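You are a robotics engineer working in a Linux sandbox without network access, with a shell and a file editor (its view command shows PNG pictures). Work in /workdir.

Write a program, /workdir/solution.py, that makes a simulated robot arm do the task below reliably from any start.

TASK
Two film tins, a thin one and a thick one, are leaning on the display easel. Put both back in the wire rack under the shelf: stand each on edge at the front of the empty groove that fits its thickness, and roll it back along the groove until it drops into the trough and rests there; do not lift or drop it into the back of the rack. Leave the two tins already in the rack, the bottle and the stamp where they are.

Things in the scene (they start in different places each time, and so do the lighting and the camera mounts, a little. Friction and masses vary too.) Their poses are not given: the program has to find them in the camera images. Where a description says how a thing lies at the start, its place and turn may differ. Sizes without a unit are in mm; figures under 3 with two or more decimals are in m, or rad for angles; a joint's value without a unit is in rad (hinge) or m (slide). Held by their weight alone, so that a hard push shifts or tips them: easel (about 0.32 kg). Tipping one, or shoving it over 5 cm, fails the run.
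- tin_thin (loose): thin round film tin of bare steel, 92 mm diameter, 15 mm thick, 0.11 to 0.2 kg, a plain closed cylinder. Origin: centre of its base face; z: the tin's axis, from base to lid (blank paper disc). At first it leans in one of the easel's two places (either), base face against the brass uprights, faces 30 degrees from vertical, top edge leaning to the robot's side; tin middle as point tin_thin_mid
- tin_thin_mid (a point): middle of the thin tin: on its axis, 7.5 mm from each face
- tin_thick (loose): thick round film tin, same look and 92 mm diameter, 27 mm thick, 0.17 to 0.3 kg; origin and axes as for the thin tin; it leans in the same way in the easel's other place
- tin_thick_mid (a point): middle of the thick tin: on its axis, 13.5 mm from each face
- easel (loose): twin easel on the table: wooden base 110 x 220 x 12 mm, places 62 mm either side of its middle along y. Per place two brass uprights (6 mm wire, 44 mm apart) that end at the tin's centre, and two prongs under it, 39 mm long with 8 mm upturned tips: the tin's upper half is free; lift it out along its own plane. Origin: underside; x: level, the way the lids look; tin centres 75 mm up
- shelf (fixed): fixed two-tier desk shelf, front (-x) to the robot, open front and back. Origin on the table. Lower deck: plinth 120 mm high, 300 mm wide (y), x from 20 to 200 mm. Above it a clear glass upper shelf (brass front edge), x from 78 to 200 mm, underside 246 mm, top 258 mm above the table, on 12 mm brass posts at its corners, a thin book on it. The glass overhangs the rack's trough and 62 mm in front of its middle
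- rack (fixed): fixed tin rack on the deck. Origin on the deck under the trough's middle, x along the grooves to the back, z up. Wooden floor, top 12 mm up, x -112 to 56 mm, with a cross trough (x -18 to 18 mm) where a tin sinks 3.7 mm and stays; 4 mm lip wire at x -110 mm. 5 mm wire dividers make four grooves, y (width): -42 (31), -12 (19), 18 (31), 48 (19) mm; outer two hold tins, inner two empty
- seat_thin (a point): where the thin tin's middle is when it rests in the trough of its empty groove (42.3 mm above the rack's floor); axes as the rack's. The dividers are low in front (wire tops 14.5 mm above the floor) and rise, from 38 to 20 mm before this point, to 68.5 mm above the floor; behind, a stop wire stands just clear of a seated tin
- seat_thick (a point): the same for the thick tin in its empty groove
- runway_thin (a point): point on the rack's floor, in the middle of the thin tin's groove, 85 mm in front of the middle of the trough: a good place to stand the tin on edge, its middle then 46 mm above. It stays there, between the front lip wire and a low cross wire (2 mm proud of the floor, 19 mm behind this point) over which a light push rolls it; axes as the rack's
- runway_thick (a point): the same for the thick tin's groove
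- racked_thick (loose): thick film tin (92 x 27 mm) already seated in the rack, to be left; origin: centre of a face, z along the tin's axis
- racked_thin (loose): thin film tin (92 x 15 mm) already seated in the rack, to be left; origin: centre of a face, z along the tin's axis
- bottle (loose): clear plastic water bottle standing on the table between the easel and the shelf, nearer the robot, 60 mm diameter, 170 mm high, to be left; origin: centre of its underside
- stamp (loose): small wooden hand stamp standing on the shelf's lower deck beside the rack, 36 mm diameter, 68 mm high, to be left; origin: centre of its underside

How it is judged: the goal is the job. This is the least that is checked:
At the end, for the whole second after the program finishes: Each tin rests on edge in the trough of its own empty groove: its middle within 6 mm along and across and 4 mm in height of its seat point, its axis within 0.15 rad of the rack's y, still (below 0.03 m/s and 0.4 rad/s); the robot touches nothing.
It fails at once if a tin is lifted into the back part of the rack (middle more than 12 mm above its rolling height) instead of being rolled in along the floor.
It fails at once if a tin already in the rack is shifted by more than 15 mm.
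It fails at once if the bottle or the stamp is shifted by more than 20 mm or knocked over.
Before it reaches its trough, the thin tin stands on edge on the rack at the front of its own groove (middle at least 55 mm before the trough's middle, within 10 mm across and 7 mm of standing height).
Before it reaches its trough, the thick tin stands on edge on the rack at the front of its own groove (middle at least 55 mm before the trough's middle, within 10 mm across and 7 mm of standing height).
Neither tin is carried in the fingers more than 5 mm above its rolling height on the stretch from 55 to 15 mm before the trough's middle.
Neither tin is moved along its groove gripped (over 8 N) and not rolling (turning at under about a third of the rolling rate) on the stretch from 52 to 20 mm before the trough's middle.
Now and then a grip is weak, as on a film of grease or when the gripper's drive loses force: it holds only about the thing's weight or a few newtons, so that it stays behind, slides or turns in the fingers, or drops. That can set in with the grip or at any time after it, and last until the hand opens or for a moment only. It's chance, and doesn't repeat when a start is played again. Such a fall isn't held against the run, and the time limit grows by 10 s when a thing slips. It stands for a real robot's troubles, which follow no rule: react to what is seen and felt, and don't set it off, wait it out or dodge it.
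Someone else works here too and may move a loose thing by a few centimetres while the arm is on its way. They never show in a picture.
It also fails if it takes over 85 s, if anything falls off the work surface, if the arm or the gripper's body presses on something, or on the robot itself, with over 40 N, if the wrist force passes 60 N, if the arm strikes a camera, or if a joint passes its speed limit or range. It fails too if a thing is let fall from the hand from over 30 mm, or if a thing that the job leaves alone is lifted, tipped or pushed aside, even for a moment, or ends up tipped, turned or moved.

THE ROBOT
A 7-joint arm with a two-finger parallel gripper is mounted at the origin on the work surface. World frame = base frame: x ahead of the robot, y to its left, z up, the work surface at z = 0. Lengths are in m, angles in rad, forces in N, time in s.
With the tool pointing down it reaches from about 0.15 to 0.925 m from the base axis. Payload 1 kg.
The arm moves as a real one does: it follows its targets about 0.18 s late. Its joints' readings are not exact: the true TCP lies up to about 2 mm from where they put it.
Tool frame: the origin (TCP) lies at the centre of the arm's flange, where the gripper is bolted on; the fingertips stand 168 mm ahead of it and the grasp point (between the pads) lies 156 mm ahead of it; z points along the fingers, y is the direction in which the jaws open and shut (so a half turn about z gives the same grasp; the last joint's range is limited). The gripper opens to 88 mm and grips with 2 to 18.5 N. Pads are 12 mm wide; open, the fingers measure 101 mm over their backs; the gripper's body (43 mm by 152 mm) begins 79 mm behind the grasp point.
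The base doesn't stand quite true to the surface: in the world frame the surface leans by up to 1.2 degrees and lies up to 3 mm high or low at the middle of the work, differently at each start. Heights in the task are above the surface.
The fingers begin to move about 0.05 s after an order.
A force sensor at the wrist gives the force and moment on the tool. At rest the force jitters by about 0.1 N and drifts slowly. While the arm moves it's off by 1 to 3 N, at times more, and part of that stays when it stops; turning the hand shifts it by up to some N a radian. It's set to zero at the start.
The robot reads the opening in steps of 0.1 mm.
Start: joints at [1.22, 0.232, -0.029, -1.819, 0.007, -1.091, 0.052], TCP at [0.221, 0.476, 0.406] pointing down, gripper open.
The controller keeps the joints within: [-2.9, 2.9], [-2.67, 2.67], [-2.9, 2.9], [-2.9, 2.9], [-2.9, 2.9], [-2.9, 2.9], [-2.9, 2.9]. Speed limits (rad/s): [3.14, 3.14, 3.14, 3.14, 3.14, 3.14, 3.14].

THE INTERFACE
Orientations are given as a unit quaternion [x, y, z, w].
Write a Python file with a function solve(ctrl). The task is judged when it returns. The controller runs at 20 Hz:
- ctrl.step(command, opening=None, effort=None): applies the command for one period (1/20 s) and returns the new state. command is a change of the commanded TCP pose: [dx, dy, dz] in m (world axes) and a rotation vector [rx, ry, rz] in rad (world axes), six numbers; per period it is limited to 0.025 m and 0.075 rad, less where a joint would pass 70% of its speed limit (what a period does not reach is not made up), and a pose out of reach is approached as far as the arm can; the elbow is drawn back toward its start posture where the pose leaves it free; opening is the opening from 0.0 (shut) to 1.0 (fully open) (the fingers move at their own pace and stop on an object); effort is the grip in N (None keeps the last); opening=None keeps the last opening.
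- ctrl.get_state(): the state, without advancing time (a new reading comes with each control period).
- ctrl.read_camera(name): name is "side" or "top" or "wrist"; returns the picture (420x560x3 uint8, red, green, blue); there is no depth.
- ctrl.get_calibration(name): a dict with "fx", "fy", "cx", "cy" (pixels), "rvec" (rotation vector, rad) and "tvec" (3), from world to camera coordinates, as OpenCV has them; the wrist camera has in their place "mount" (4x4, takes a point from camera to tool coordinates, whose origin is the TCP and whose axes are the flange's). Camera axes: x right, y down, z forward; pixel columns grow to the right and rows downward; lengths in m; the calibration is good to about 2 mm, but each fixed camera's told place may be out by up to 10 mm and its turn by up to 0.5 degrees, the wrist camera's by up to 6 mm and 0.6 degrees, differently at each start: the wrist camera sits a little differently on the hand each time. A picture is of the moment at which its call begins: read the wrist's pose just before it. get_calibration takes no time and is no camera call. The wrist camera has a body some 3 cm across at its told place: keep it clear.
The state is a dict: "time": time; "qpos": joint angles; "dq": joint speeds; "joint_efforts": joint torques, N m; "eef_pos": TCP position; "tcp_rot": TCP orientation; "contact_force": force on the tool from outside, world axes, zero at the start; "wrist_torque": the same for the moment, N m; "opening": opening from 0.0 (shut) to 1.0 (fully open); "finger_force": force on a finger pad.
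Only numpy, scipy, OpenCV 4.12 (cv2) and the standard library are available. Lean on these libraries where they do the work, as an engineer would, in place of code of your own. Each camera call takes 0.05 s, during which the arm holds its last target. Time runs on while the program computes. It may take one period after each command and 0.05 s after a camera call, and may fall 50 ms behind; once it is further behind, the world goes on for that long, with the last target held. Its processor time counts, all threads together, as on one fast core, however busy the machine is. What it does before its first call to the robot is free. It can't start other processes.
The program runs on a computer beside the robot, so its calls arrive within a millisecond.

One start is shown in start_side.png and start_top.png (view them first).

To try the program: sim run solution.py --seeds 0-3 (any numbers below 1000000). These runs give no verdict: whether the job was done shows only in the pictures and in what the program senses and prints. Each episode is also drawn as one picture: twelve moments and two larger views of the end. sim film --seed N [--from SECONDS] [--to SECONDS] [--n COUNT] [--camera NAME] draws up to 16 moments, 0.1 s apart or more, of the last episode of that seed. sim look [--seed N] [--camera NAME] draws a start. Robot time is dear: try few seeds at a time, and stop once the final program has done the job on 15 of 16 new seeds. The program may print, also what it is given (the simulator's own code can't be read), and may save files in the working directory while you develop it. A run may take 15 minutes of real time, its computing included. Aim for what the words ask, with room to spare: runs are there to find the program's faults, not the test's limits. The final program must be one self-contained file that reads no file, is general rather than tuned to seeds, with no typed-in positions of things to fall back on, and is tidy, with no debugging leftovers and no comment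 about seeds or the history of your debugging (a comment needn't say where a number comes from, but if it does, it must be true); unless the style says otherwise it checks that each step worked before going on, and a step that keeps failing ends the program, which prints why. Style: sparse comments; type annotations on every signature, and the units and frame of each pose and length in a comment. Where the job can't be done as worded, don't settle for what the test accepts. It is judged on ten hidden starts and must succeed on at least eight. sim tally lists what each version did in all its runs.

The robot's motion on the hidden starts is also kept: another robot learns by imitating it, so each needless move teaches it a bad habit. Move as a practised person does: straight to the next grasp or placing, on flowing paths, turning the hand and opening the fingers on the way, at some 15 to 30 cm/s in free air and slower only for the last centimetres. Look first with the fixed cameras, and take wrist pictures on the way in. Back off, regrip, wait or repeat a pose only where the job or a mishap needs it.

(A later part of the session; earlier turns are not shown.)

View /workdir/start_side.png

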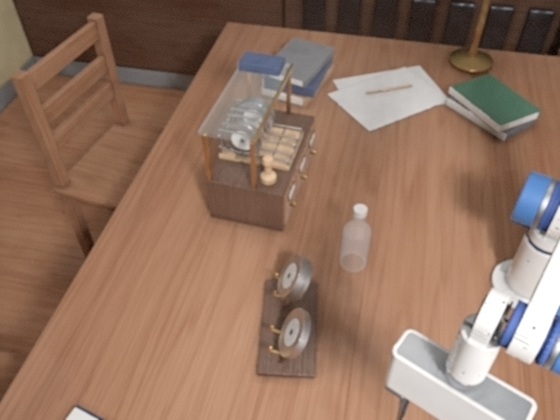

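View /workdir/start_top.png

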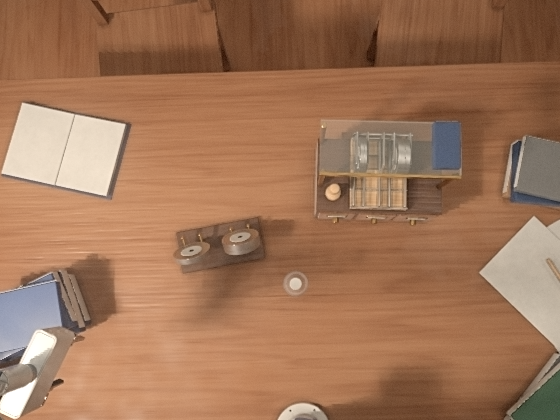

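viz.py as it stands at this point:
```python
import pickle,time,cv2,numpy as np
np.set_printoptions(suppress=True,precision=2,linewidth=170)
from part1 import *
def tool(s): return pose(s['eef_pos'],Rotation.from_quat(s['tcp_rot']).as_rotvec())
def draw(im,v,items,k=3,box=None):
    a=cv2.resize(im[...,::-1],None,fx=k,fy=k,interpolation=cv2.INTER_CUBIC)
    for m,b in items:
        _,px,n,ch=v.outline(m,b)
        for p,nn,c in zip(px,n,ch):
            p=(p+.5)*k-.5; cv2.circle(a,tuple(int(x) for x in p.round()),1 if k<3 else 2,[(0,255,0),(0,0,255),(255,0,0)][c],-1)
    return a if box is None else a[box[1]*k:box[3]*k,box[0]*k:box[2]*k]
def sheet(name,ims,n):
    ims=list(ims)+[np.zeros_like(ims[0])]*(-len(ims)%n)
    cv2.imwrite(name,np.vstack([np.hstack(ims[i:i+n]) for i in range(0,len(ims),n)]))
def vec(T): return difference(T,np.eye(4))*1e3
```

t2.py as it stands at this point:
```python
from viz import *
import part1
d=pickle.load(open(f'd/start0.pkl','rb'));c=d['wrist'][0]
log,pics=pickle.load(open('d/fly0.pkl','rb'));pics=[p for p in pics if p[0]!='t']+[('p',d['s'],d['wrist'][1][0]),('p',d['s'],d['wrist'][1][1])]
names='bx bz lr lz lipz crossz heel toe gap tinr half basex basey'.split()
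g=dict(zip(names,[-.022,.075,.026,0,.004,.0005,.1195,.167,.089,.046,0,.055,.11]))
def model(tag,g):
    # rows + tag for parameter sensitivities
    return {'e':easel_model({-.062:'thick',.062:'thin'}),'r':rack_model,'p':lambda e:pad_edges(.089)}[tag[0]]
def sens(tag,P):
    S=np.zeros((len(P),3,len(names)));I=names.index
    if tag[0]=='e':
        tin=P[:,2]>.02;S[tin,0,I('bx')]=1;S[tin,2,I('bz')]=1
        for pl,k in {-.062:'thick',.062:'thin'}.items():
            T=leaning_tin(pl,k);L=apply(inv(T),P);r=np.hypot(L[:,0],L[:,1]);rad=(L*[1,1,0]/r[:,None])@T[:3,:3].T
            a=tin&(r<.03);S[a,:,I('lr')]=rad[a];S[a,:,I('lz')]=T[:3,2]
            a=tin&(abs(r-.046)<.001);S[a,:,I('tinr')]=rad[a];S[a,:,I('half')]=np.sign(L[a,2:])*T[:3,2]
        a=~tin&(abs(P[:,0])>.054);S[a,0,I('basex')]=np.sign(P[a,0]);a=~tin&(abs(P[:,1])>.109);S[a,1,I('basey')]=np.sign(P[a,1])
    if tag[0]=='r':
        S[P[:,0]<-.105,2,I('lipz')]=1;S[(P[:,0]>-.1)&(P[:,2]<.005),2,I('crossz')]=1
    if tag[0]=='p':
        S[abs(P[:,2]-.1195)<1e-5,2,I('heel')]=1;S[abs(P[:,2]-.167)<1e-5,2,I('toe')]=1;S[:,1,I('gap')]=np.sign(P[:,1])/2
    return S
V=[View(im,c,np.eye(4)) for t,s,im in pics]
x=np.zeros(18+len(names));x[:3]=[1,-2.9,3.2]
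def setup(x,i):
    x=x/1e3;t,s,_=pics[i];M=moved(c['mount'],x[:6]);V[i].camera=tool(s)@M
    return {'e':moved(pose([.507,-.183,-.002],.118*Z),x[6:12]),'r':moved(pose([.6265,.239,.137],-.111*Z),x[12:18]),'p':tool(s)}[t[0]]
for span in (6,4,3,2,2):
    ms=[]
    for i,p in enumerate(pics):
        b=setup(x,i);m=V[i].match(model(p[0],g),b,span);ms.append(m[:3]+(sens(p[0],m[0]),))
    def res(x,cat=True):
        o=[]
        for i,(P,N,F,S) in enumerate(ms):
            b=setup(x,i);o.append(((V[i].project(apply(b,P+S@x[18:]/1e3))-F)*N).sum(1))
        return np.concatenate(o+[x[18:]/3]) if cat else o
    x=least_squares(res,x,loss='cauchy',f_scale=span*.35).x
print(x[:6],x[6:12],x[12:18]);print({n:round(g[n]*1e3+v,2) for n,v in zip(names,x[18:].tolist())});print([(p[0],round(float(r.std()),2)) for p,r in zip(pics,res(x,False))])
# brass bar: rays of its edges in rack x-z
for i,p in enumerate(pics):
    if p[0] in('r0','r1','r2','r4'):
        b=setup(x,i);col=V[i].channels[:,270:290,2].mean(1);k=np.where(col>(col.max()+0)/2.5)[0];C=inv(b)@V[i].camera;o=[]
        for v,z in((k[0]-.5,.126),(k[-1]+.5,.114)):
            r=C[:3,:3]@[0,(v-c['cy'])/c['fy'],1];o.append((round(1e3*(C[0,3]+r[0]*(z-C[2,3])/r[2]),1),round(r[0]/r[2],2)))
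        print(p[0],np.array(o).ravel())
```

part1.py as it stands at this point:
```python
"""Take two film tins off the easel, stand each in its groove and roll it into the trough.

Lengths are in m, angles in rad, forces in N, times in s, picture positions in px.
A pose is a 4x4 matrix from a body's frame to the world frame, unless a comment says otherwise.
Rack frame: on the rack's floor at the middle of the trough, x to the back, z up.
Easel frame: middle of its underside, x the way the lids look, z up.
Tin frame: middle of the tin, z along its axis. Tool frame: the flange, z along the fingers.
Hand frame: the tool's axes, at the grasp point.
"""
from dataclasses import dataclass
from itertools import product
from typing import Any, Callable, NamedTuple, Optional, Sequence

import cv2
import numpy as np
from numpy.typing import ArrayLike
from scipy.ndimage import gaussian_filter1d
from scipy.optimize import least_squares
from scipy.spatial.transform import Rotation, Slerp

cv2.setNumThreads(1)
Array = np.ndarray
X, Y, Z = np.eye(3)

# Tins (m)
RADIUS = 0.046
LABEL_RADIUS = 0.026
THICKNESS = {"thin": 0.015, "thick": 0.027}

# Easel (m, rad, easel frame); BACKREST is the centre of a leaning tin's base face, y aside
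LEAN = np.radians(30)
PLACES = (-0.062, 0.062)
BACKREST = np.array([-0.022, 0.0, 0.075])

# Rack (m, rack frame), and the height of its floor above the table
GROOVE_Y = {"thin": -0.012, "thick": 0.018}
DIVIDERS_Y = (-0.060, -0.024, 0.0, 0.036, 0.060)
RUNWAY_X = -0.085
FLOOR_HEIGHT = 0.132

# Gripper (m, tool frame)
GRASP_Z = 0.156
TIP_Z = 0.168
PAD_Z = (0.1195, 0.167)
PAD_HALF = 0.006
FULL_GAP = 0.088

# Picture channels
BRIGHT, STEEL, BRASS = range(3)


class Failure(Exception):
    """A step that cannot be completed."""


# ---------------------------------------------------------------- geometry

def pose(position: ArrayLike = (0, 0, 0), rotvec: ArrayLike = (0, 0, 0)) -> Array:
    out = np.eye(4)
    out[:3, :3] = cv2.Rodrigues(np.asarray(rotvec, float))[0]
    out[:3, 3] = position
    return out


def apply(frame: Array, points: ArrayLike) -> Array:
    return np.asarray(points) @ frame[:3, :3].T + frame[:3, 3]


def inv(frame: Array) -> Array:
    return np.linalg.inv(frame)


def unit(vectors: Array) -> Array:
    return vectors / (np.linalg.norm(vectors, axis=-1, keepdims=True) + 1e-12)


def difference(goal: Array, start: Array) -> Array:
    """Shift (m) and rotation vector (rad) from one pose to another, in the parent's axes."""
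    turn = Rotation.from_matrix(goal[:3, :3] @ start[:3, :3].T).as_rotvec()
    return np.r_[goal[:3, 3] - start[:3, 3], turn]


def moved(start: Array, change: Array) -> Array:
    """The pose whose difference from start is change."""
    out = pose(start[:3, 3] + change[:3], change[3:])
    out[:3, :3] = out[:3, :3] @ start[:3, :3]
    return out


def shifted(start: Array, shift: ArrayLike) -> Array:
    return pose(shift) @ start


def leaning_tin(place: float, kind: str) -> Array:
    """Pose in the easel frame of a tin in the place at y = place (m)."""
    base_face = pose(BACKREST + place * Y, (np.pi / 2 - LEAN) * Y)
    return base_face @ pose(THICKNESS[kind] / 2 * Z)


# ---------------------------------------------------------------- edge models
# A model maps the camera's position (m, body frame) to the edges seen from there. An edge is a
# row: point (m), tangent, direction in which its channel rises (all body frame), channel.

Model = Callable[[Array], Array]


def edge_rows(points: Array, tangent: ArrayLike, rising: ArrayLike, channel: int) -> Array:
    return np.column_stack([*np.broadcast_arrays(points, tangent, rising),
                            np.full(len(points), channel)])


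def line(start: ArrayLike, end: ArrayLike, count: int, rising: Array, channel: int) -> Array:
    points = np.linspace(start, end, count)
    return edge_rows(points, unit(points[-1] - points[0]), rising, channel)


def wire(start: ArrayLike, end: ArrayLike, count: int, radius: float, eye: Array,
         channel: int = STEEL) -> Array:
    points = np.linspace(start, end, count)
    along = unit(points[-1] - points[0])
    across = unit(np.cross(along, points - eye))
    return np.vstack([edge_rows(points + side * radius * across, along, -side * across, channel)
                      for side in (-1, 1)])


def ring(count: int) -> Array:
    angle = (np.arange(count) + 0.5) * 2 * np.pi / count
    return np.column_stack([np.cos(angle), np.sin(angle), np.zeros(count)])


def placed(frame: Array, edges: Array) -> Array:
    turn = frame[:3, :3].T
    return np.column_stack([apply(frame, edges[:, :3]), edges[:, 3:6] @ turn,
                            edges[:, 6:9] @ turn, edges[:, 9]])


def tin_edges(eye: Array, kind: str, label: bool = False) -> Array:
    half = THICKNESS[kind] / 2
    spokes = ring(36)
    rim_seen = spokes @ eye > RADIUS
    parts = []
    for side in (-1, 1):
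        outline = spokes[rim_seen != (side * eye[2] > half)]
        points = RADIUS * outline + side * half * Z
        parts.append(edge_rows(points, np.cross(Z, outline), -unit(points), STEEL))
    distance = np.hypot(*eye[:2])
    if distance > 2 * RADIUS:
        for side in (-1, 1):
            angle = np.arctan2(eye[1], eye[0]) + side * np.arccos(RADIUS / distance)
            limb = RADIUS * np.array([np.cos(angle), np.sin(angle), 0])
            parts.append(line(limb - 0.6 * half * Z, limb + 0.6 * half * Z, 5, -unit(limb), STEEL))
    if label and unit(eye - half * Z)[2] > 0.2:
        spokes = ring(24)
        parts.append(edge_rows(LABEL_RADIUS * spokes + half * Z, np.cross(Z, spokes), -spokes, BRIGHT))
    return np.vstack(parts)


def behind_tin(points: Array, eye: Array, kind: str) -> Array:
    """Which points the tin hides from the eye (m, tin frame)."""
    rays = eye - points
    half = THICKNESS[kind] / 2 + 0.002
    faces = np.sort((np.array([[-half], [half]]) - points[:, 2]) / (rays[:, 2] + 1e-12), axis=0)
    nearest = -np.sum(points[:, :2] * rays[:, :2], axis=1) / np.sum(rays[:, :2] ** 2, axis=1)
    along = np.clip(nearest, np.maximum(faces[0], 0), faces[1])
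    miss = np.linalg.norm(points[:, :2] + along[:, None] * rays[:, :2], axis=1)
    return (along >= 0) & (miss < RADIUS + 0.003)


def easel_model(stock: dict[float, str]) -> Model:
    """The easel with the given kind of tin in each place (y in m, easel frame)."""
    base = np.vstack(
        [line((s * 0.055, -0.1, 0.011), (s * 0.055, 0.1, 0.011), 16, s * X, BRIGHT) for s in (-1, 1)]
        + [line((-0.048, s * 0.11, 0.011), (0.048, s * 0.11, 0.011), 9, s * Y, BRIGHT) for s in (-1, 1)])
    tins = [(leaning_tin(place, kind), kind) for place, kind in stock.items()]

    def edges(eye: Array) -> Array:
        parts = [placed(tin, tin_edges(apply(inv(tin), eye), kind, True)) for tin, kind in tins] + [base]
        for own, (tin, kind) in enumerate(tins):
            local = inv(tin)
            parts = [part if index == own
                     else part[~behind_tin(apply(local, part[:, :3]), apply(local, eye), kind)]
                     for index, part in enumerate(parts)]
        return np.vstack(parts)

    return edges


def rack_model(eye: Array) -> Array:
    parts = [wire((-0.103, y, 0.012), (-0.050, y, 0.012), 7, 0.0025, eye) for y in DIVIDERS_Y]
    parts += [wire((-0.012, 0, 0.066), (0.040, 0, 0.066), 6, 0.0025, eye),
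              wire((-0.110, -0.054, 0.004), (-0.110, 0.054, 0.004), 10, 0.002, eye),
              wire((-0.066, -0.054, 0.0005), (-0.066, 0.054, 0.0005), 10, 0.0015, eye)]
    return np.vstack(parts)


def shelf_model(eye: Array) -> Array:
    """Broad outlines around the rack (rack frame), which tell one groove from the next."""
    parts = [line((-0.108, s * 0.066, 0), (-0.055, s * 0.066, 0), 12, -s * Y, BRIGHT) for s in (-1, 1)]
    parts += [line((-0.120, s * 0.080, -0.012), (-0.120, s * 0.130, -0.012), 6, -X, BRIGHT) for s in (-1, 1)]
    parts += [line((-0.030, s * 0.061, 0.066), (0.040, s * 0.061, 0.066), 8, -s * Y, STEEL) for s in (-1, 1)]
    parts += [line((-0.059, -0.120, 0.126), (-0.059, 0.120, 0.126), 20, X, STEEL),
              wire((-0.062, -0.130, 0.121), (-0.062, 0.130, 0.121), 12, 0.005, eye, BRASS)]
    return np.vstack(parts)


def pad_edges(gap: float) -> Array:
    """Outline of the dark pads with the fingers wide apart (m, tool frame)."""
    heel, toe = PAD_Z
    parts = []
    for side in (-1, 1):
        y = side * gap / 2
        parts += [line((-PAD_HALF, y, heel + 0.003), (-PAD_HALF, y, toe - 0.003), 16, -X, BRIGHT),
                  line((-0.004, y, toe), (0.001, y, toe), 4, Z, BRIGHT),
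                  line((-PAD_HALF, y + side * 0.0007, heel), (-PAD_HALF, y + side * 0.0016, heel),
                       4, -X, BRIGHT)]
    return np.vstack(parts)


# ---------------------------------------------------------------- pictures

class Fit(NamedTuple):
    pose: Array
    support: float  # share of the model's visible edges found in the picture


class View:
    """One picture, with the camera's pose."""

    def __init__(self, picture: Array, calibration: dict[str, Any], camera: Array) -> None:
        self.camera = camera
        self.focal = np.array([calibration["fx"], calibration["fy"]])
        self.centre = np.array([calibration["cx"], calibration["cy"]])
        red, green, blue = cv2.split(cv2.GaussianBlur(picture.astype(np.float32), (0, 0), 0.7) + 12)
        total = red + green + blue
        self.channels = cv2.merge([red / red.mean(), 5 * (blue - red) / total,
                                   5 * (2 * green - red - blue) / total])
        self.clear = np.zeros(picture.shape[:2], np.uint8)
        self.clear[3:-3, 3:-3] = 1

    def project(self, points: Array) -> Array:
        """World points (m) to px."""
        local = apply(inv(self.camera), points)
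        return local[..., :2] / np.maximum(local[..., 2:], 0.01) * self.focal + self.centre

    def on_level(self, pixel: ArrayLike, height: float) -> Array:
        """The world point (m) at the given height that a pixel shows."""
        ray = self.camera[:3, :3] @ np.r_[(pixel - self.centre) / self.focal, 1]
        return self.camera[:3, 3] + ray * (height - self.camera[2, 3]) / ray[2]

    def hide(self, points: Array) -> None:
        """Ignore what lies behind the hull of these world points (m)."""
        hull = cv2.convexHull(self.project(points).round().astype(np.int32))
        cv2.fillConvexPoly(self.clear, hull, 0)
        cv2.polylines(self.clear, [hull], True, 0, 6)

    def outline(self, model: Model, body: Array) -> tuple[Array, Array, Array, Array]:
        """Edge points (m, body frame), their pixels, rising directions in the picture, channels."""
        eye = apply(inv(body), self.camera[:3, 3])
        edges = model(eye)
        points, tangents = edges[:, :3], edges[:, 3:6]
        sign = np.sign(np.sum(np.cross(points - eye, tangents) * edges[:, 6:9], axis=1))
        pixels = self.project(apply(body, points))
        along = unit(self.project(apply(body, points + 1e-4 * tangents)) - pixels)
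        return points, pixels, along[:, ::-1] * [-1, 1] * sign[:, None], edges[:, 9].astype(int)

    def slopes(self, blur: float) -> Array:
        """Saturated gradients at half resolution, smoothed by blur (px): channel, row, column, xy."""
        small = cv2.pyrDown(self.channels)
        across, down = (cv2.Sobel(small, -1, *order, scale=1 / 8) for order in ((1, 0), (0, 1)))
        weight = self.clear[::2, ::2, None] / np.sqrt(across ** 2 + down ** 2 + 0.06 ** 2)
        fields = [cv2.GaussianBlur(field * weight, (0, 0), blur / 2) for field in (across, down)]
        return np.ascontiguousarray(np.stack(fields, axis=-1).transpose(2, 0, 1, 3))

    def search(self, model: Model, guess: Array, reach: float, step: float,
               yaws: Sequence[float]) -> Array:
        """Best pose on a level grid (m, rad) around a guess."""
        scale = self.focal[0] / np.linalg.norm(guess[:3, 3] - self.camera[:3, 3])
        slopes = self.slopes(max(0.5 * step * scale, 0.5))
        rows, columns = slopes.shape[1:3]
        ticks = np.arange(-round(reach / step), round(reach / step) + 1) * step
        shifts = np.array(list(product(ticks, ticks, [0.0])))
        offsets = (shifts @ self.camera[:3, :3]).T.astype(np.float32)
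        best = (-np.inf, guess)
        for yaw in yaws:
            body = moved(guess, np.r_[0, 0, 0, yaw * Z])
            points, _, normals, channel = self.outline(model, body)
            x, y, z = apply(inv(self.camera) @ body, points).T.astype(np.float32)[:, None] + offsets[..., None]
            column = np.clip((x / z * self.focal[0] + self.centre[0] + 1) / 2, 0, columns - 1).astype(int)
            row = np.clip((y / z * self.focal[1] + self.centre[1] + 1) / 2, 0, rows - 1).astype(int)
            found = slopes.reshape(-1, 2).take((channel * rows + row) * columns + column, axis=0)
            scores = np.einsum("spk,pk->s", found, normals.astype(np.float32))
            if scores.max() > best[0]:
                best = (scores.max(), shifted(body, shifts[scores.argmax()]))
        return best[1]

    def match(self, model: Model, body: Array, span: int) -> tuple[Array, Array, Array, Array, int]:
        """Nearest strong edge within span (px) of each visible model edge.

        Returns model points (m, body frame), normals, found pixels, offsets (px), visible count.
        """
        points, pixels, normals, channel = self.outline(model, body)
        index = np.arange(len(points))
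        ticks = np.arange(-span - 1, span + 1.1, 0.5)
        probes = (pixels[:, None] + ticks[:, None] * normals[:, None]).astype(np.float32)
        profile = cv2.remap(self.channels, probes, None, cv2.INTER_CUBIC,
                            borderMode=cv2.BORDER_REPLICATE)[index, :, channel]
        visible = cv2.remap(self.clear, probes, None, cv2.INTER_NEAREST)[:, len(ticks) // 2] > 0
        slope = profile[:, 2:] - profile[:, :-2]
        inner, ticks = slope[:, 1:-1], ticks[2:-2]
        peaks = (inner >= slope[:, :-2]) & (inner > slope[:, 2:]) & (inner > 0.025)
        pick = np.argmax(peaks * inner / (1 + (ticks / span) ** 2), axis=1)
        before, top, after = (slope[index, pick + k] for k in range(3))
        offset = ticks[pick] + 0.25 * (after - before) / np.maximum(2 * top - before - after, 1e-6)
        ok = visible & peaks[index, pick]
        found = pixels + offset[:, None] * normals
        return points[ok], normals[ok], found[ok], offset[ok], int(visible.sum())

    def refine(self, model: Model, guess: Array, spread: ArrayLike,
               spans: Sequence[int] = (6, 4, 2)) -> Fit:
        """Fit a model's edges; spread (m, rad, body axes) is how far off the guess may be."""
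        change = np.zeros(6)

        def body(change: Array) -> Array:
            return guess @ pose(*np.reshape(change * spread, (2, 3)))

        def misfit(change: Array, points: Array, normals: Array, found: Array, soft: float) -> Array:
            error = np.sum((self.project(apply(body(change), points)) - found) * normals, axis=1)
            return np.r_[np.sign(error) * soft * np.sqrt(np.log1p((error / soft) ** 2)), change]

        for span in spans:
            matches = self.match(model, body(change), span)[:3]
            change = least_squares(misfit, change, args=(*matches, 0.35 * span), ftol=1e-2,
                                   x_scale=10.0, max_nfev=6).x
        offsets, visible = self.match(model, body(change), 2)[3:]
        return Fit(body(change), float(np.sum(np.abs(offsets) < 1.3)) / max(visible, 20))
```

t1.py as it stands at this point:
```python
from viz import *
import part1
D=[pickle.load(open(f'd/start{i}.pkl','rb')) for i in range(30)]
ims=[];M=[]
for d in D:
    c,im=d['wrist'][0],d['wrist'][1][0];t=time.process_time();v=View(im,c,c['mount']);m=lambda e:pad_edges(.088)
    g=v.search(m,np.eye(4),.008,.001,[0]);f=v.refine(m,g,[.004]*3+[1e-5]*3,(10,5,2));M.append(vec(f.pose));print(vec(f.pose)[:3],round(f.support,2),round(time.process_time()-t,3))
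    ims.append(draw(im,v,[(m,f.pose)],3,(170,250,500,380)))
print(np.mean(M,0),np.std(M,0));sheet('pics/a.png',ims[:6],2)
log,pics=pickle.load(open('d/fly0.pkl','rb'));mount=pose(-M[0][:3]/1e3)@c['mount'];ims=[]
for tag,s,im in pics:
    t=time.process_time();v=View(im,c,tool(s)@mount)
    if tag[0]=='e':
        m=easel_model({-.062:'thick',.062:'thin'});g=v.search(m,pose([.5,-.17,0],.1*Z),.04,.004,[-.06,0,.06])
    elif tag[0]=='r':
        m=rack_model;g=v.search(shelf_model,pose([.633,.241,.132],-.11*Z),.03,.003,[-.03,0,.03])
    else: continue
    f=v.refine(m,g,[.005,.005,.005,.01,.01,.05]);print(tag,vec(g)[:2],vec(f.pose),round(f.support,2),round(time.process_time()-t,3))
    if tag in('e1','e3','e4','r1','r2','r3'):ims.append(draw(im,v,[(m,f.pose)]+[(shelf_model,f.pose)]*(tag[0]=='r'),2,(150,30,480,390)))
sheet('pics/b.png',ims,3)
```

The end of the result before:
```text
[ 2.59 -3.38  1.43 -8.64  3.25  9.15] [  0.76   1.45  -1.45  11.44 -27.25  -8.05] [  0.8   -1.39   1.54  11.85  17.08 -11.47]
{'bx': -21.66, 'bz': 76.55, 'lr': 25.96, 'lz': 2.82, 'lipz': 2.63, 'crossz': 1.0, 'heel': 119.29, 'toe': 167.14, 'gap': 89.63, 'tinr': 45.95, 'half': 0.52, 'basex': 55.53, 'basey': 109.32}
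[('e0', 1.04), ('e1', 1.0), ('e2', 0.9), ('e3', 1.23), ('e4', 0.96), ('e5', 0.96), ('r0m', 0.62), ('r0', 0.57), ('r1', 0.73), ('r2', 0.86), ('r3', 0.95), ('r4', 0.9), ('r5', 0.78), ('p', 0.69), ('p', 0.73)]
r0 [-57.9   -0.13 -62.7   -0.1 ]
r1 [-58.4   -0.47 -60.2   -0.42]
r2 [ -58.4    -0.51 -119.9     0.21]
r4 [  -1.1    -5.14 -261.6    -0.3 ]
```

```bash
cd /workdir; python3 - <<'E'
s=open('t2.py').read()
s=s.replace("basex basey'","basex basey tx tz lean py k1 f divz topz'").replace(".055,.11]",".055,.11,0,0,0,.062,0,0,.012,.066]")
s=s.replace("            a=tin&(r<.03)","""            a=tin&(r<.047);S[a,1,I('py')]=np.sign(pl);S[a,:,I('lean')]=10*np.cross(-Y,P[a]-BACKREST)
            if k=='thick':S[a,0,I('tx')]=1;S[a,2,I('tz')]=1
            a=tin&(r<.03)""")
s=s.replace("    if tag[0]=='p':\n","        S[P[:,2]>.05,2,I('topz')]=1\n    if tag[0]=='p':\n")
s=s.replace("o.append(((V[i].project(apply(b,P+S@x[18:]/1e3))-F)*N).sum(1))","u=(V[i].project(apply(b,P+S@x[18:]/1e3))-V[i].centre)/V[i].focal;u=u*(1+x[18+names.index('f')]/100+x[18+names.index('k1')]/30*(u**2).sum(1,keepdims=True));o.append(((u*V[i].focal+V[i].centre-F)*N).sum(1))")
s=s.replace("o+[x[18:]/3]","o+[x[18:]/3,(x[9:11]-x[15:17])/3]").replace("least_squares(res,x,loss='cauchy',f_scale=span*.35)","least_squares(lambda x:np.r_[(lambda e:np.sign(e)*np.sqrt(np.log1p(e*e)))(res(x)/span/.35),x[9:11]-x[15:17],x[18:]/3],x)").replace("(6,4,3,2,2)","(6,5,4,3,3)")
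s+='''
ims=[]
for i,(p,r) in enumerate(zip(pics,res(x,False))):
    if p[0] in('e1','e3','e4','e5','r1','r3'):
        a=cv2.resize(p[2][...,::-1],None,fx=2,fy=2)
        for n,f,e in zip(ms[i][1],ms[i][2],r): cv2.line(a,tuple((f*2+1).astype(int).tolist()),tuple((f*2+1-n*e*12).astype(int).tolist()),(0,255,0),1)
        ims.append(a[60:780,300:960])
sheet('pics/b.png',ims,3)
'''
open('t2.py','w').write(s)
E
OMP_NUM_THREADS=1 python3 t2.py
```

View /workdir/pics/b.png

```text
[ 1.85 -3.21  2.88 -8.21  5.32  9.62] [  0.81   0.91  -1.54   4.35 -10.38  -9.73] [  1.25  -1.58   3.36   4.84 -10.34 -13.46]
{'bx': -20.73, 'bz': 77.56, 'lr': 26.21, 'lz': 0.6, 'lipz': 2.58, 'crossz': 0.87, 'heel': 119.72, 'toe': 167.58, 'gap': 89.33, 'tinr': 45.6, 'half': 0.39, 'basex': 55.77, 'basey': 109.93, 'tx': 0.22, 'tz': -0.69, 'lean': 1.23, 'py': 61.9, 'k1': -0.09, 'f': -0.37, 'divz': 12.0, 'topz': 63.44}
[('e0', 0.93), ('e1', 1.08), ('e2', 1.51), ('e3', 1.93), ('e4', 1.15), ('e5', 1.02), ('r0m', 0.68), ('r0', 0.84), ('r1', 0.93), ('r2', 1.07), ('r3', 0.96), ('r4', 0.88), ('r5', 0.84), ('p', 0.22), ('p', 0.23)]
r0 [-54.9   -0.11 -59.9   -0.08]
r1 [-55.6   -0.44 -57.6   -0.39]
r2 [ -55.8    -0.48 -116.8     0.24]
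r4 [  -8.3    -4.51 -256.6    -0.27]
```

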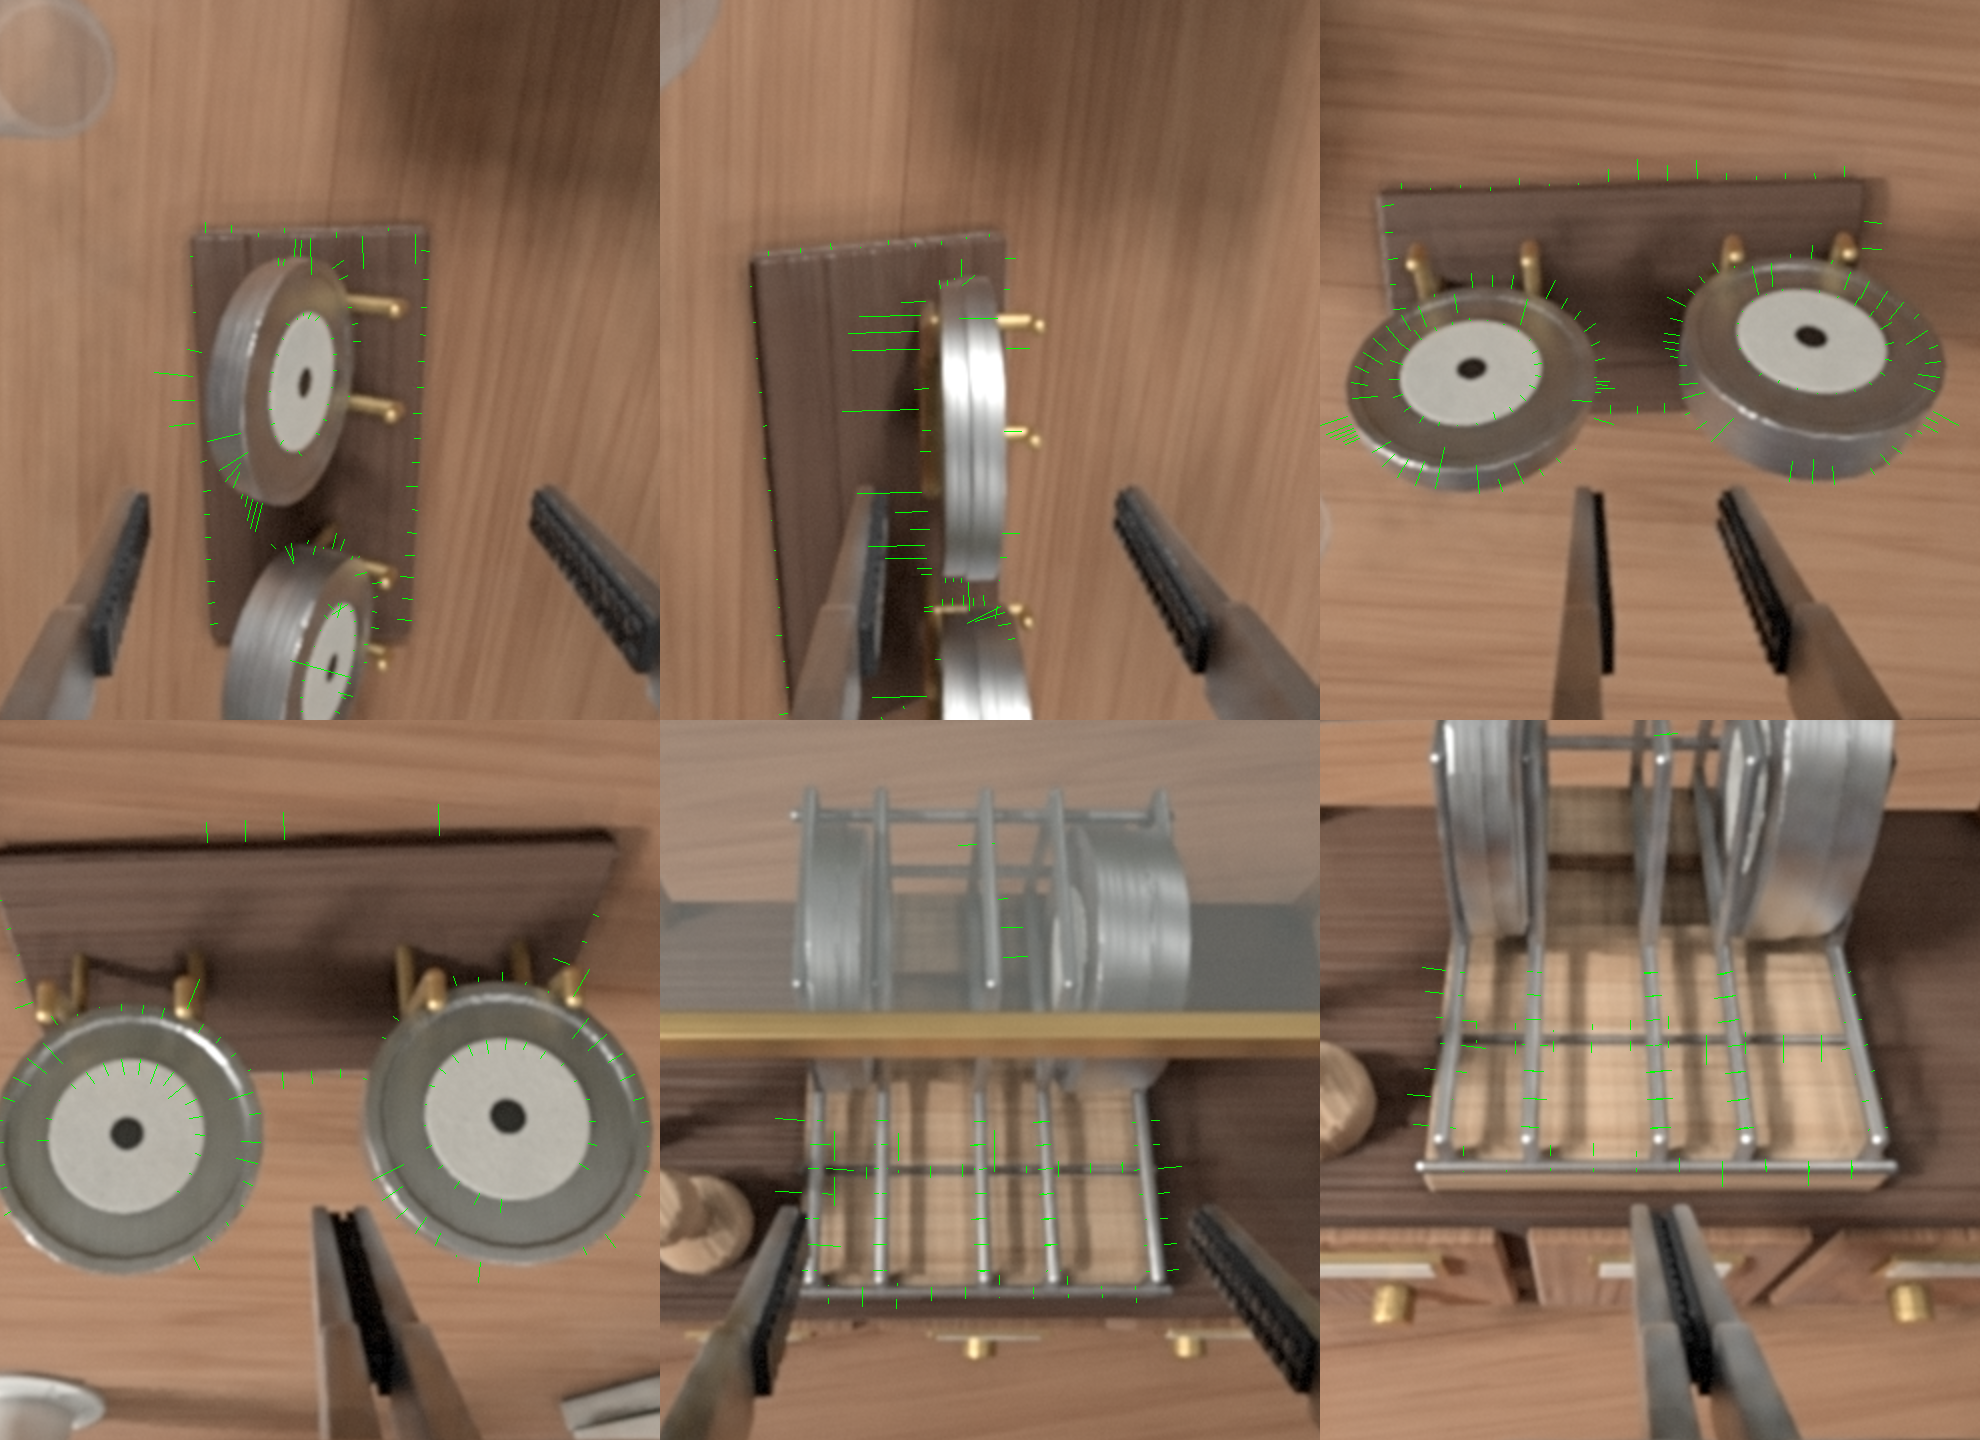

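```bash
cd /workdir; python3 - <<'E'
s=open('part1.py').read()
def rep(a,b):
    global s
    assert a in s,a
    s=s.replace(a,b)
rep("[-0.022, 0.0, 0.075]","[-0.0207, 0.0, 0.0772]")
rep("PAD_Z = (0.1195, 0.167)","PAD_Z = (0.1195, 0.1673)")
rep("y = side * gap / 2","y = side * (gap / 2 + 0.0007)")
rep("BRIGHT, STEEL, BRASS = range(3)","BRIGHT, STEEL, BRASS, SHEEN = range(4)")
rep("-unit(points), STEEL","-unit(points), SHEEN");rep("-unit(limb), STEEL","-unit(limb), SHEEN")
rep("""        self.channels = cv2.merge([red / red.mean(), 5 * (blue - red) / total,
                                   5 * (2 * green - red - blue) / total])""","""        level = red.mean()
        self.channels = cv2.merge([red / level, 5 * (blue - red) / total,
                                   5 * (2 * green - red - blue) / total, 3 * (blue - 0.75 * red) / level])""")
rep("""[wire((-0.012, 0, 0.066), (0.040, 0, 0.066), 6, 0.0025, eye),
              wire((-0.110, -0.054, 0.004), (-0.110, 0.054, 0.004)""","""[wire((-0.110, -0.054, 0.002), (-0.110, 0.054, 0.002)""")
rep("""    parts += [line((-0.059, -0.120, 0.126), (-0.059, 0.120, 0.126), 20, X, STEEL),
              wire((-0.062, -0.130, 0.121), (-0.062, 0.130, 0.121), 12, 0.005, eye, BRASS)]""","""    front = 0.114 if eye[0] < -0.062 else 0.126
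    parts += [line((-0.058, -0.120, 0.126), (-0.058, 0.120, 0.126), 12, X, STEEL),
              line((-0.062, -0.120, front), (-0.062, 0.120, front), 12, X, BRASS)]""")
rep(""", eye: Array,
         channel: int = STEEL) -> Array:""",", eye: Array) -> Array:");rep("-side * across, channel","-side * across, STEEL")
rep("reach: float, step","reach: ArrayLike, step")
rep("""        ticks = np.arange(-round(reach / step), round(reach / step) + 1) * step
        shifts = np.array(list(product(ticks, ticks, [0.0])))""","""        counts = np.round(np.broadcast_to(reach, 2) / step)
        shifts = step * np.array(list(product(*(np.arange(-n, n + 1) for n in counts), [0.0])))""")
rep("""    base = np.vstack(
        [line((s * 0.055, -0.1, 0.011), (s * 0.055, 0.1, 0.011), 16, s * X, BRIGHT) for s in (-1, 1)]
        + [line((-0.048, s * 0.11, 0.011), (0.048, s * 0.11, 0.011), 9, s * Y, BRIGHT) for s in (-1, 1)])
""","""    foot = np.vstack(
        [line((s * 0.055, -0.1, 0), (s * 0.055, 0.1, 0), 16, s * X, BRIGHT) for s in (-1, 1)]
        + [line((-0.048, s * 0.11, 0), (0.048, s * 0.11, 0), 9, s * Y, BRIGHT) for s in (-1, 1)])
""")
rep("""        parts = [placed(tin, tin_edges""","""        base = foot.copy()
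        base[np.sum((eye - foot[:, :3]) * foot[:, 6:9], axis=1) < 0, 2] = 0.012
        parts = [placed(tin, tin_edges""")
rep('''def pad_edges''','''def bottle_model(eye: Array) -> Array:
    spokes = ring(16)
    return np.vstack([edge_rows(radius * spokes + height * Z, np.cross(Z, spokes), -spokes, channel)
                      for radius, height, channel
                      in ((0.015, 0.170, BRIGHT), (0.015, 0.170, SHEEN), (0.030, 0.100, STEEL))])


def pad_edges''')
s+='''

def locate(view: View, model: Model, guess: Array, reach: float, turn: float, spread: ArrayLike) -> Fit:
    """Find a body that is up to reach (m) aside and turn (rad) about the vertical from a guess."""
    step = max(0.003, reach / 10)
    rough = view.search(model, guess, reach, step, np.linspace(-turn, turn, 1 + 2 * int(np.ceil(turn / 0.08))))
    return view.refine(model, rough, spread, (8, 4, 2))


def survey(top: View, model: Model, height: float, turn: float) -> Array:
    """Rough pose of a body anywhere in the arm's reach ahead, its origin at the given height (m)."""
    yaws = np.linspace(-turn, turn, 1 + 2 * round(turn / 0.12))
    return top.search(lambda eye: model(eye)[::2], pose((0.52, 0, height)), (0.28, 0.45), 0.008, yaws)


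def find_scene(top: View) -> tuple[Array, Array, dict[float, str], Array]:
    """Rack pose, easel pose, the kind of tin in each place (y, m), bottle pose."""
    level = (0.01, 0.01, 0.001, 0.003, 0.003, 0.1)
    rack = locate(top, shelf_model, survey(top, shelf_model, FLOOR_HEIGHT, 0.36), 0.012, 0.1, level)
    bottle = locate(top, bottle_model, survey(top, bottle_model, 0, 0), 0.012, 0, level)
    stocks = [dict(zip(PLACES, kinds)) for kinds in (("thin", "thick"), ("thick", "thin"))]
    rough = survey(top, easel_model(stocks[0]), 0, 0.6)
    easel, stock = max(((locate(top, easel_model(stock), rough, 0.015, 0.16, level), stock)
                        for stock in stocks), key=lambda option: option[0].support)
    for name, fit in (("rack", rack), ("easel", easel), ("bottle", bottle)):
        if fit.support < 0.4:
            raise Failure(f"the top camera does not show the {name}")
    return rack.pose, easel.pose, stock, bottle.pose
'''
open('part1.py','w').write(s)
E
cat > t3.py <<'E'
from viz import *
import part1
ol=part1.locate;sup=[]
def l(*a):
    f=ol(*a);sup.append(f.support);return f
part1.locate=l
ims=[];S=[];M=[]
for i in range(30):
    d=pickle.load(open(f'd/start{i}.pkl','rb'));c,im=d['top'][0],d['top'][1][0];t=time.process_time();sup.clear()
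    v=View(im,c,inv(pose(c['tvec'],c['rvec'])));r,e,st,b=find_scene(v);S.append((r,e,st,b));t=time.process_time()-t
    ims.append(draw(im,v,[(shelf_model,r),(easel_model(st),e),(bottle_model,b)],2,(110,110,440,300)))
    c,im=d['wrist'][0],d['wrist'][1][0];v=View(im,c,c['mount']);m=lambda e:pad_edges(.088)
    f=locate(v,m,np.eye(4),.009,0,[.004]*3+[1e-5,1e-5,.01]);M.append(vec(f.pose))
    print(i,vec(r)[[0,1,5]].round(),vec(e)[[0,1,5]].round(),st[.062],vec(b)[:2].round(),np.array(sup),round(t,2),vec(f.pose)[[0,1,2,5]],round(f.support,2))
print(np.mean(M,0),np.std(M,0));pickle.dump(S,open('d/scenes.pkl','wb'));sheet('pics/a.png',ims[12:24],3)
E
export OMP_NUM_THREADS=1; python3 t3.py; python3 t1.py | tail -13
```

View /workdir/pics/a.png

```text
[ 1.05  1.51 -2.29] 1.0 0.018
[ 2.65  1.34 -1.79] 1.0 0.019
[-1.25  2.06  1.7 ] 1.0 0.019
[-0.82  1.65 -5.22] 0.92 0.02
[ 5.26 -3.31  2.15] 1.0 0.018
[-1.78 -2.39 -0.62] 0.98 0.017
[-4.07 -0.11 -1.54] 1.0 0.018
[0.98 4.74 1.75] 0.96 0.018
[ 3.21 -1.5   2.12] 1.0 0.017
[-2.36  1.93 -2.85] 1.0 0.018
[-0.07  0.76 -1.1  -0.    0.    0.  ] [2.58 2.32 2.47 0.   0.   0.  ]
e0 [ 504. -182.] [ 505.8  -185.71   -4.36  -11.17    9.67  115.32] 0.83 0.023
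e1 [ 508. -182.] [ 506.65 -184.33   -3.29    0.44   14.44  117.  ] 0.77 0.021
Traceback (most recent call last):
  File "/workdir/t3.py", line 11, in <module>
    ims.append(draw(im,v,[(shelf_model,r),(easel_model(st),e),(bottle_model,b)],2,(110,110,440,300)))
               ~~~~^^^^^^^^^^^^^^^^^^^^^^^^^^^^^^^^^^^^^^^^^^^^^^^^^^^^^^^^^^^^^^^^^^^^^^^^^^^^^^^^^
  File "/workdir/viz.py", line 10, in draw
    p=(p+.5)*k-.5; cv2.circle(a,tuple(int(x) for x in p.round()),1 if k<3 else 2,[(0,255,0),(0,0,255),(255,0,0)][c],-1)
                                                                                 ~~~~~~~~~~~~~~~~~~~~~~~~~~~~~~~^^^
IndexError: list index out of range
Traceback (most recent call last):
  File "/workdir/t1.py", line 19, in <module>
    if tag in('e1','e3','e4','r1','r2','r3'):ims.append(draw(im,v,[(m,f.pose)]+[(shelf_model,f.pose)]*(tag[0]=='r'),2,(150,30,480,390)))
                                                        ~~~~^^^^^^^^^^^^^^^^^^^^^^^^^^^^^^^^^^^^^^^^^^^^^^^^^^^^^^^^^^^^^^^^^^^^^^^^^^^
  File "/workdir/viz.py", line 10, in draw
    p=(p+.5)*k-.5; cv2.circle(a,tuple(int(x) for x in p.round()),1 if k<3 else 2,[(0,255,0),(0,0,255),(255,0,0)][c],-1)
                                                                                 ~~~~~~~~~~~~~~~~~~~~~~~~~~~~~~~^^^
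IndexError: list index out of range
```

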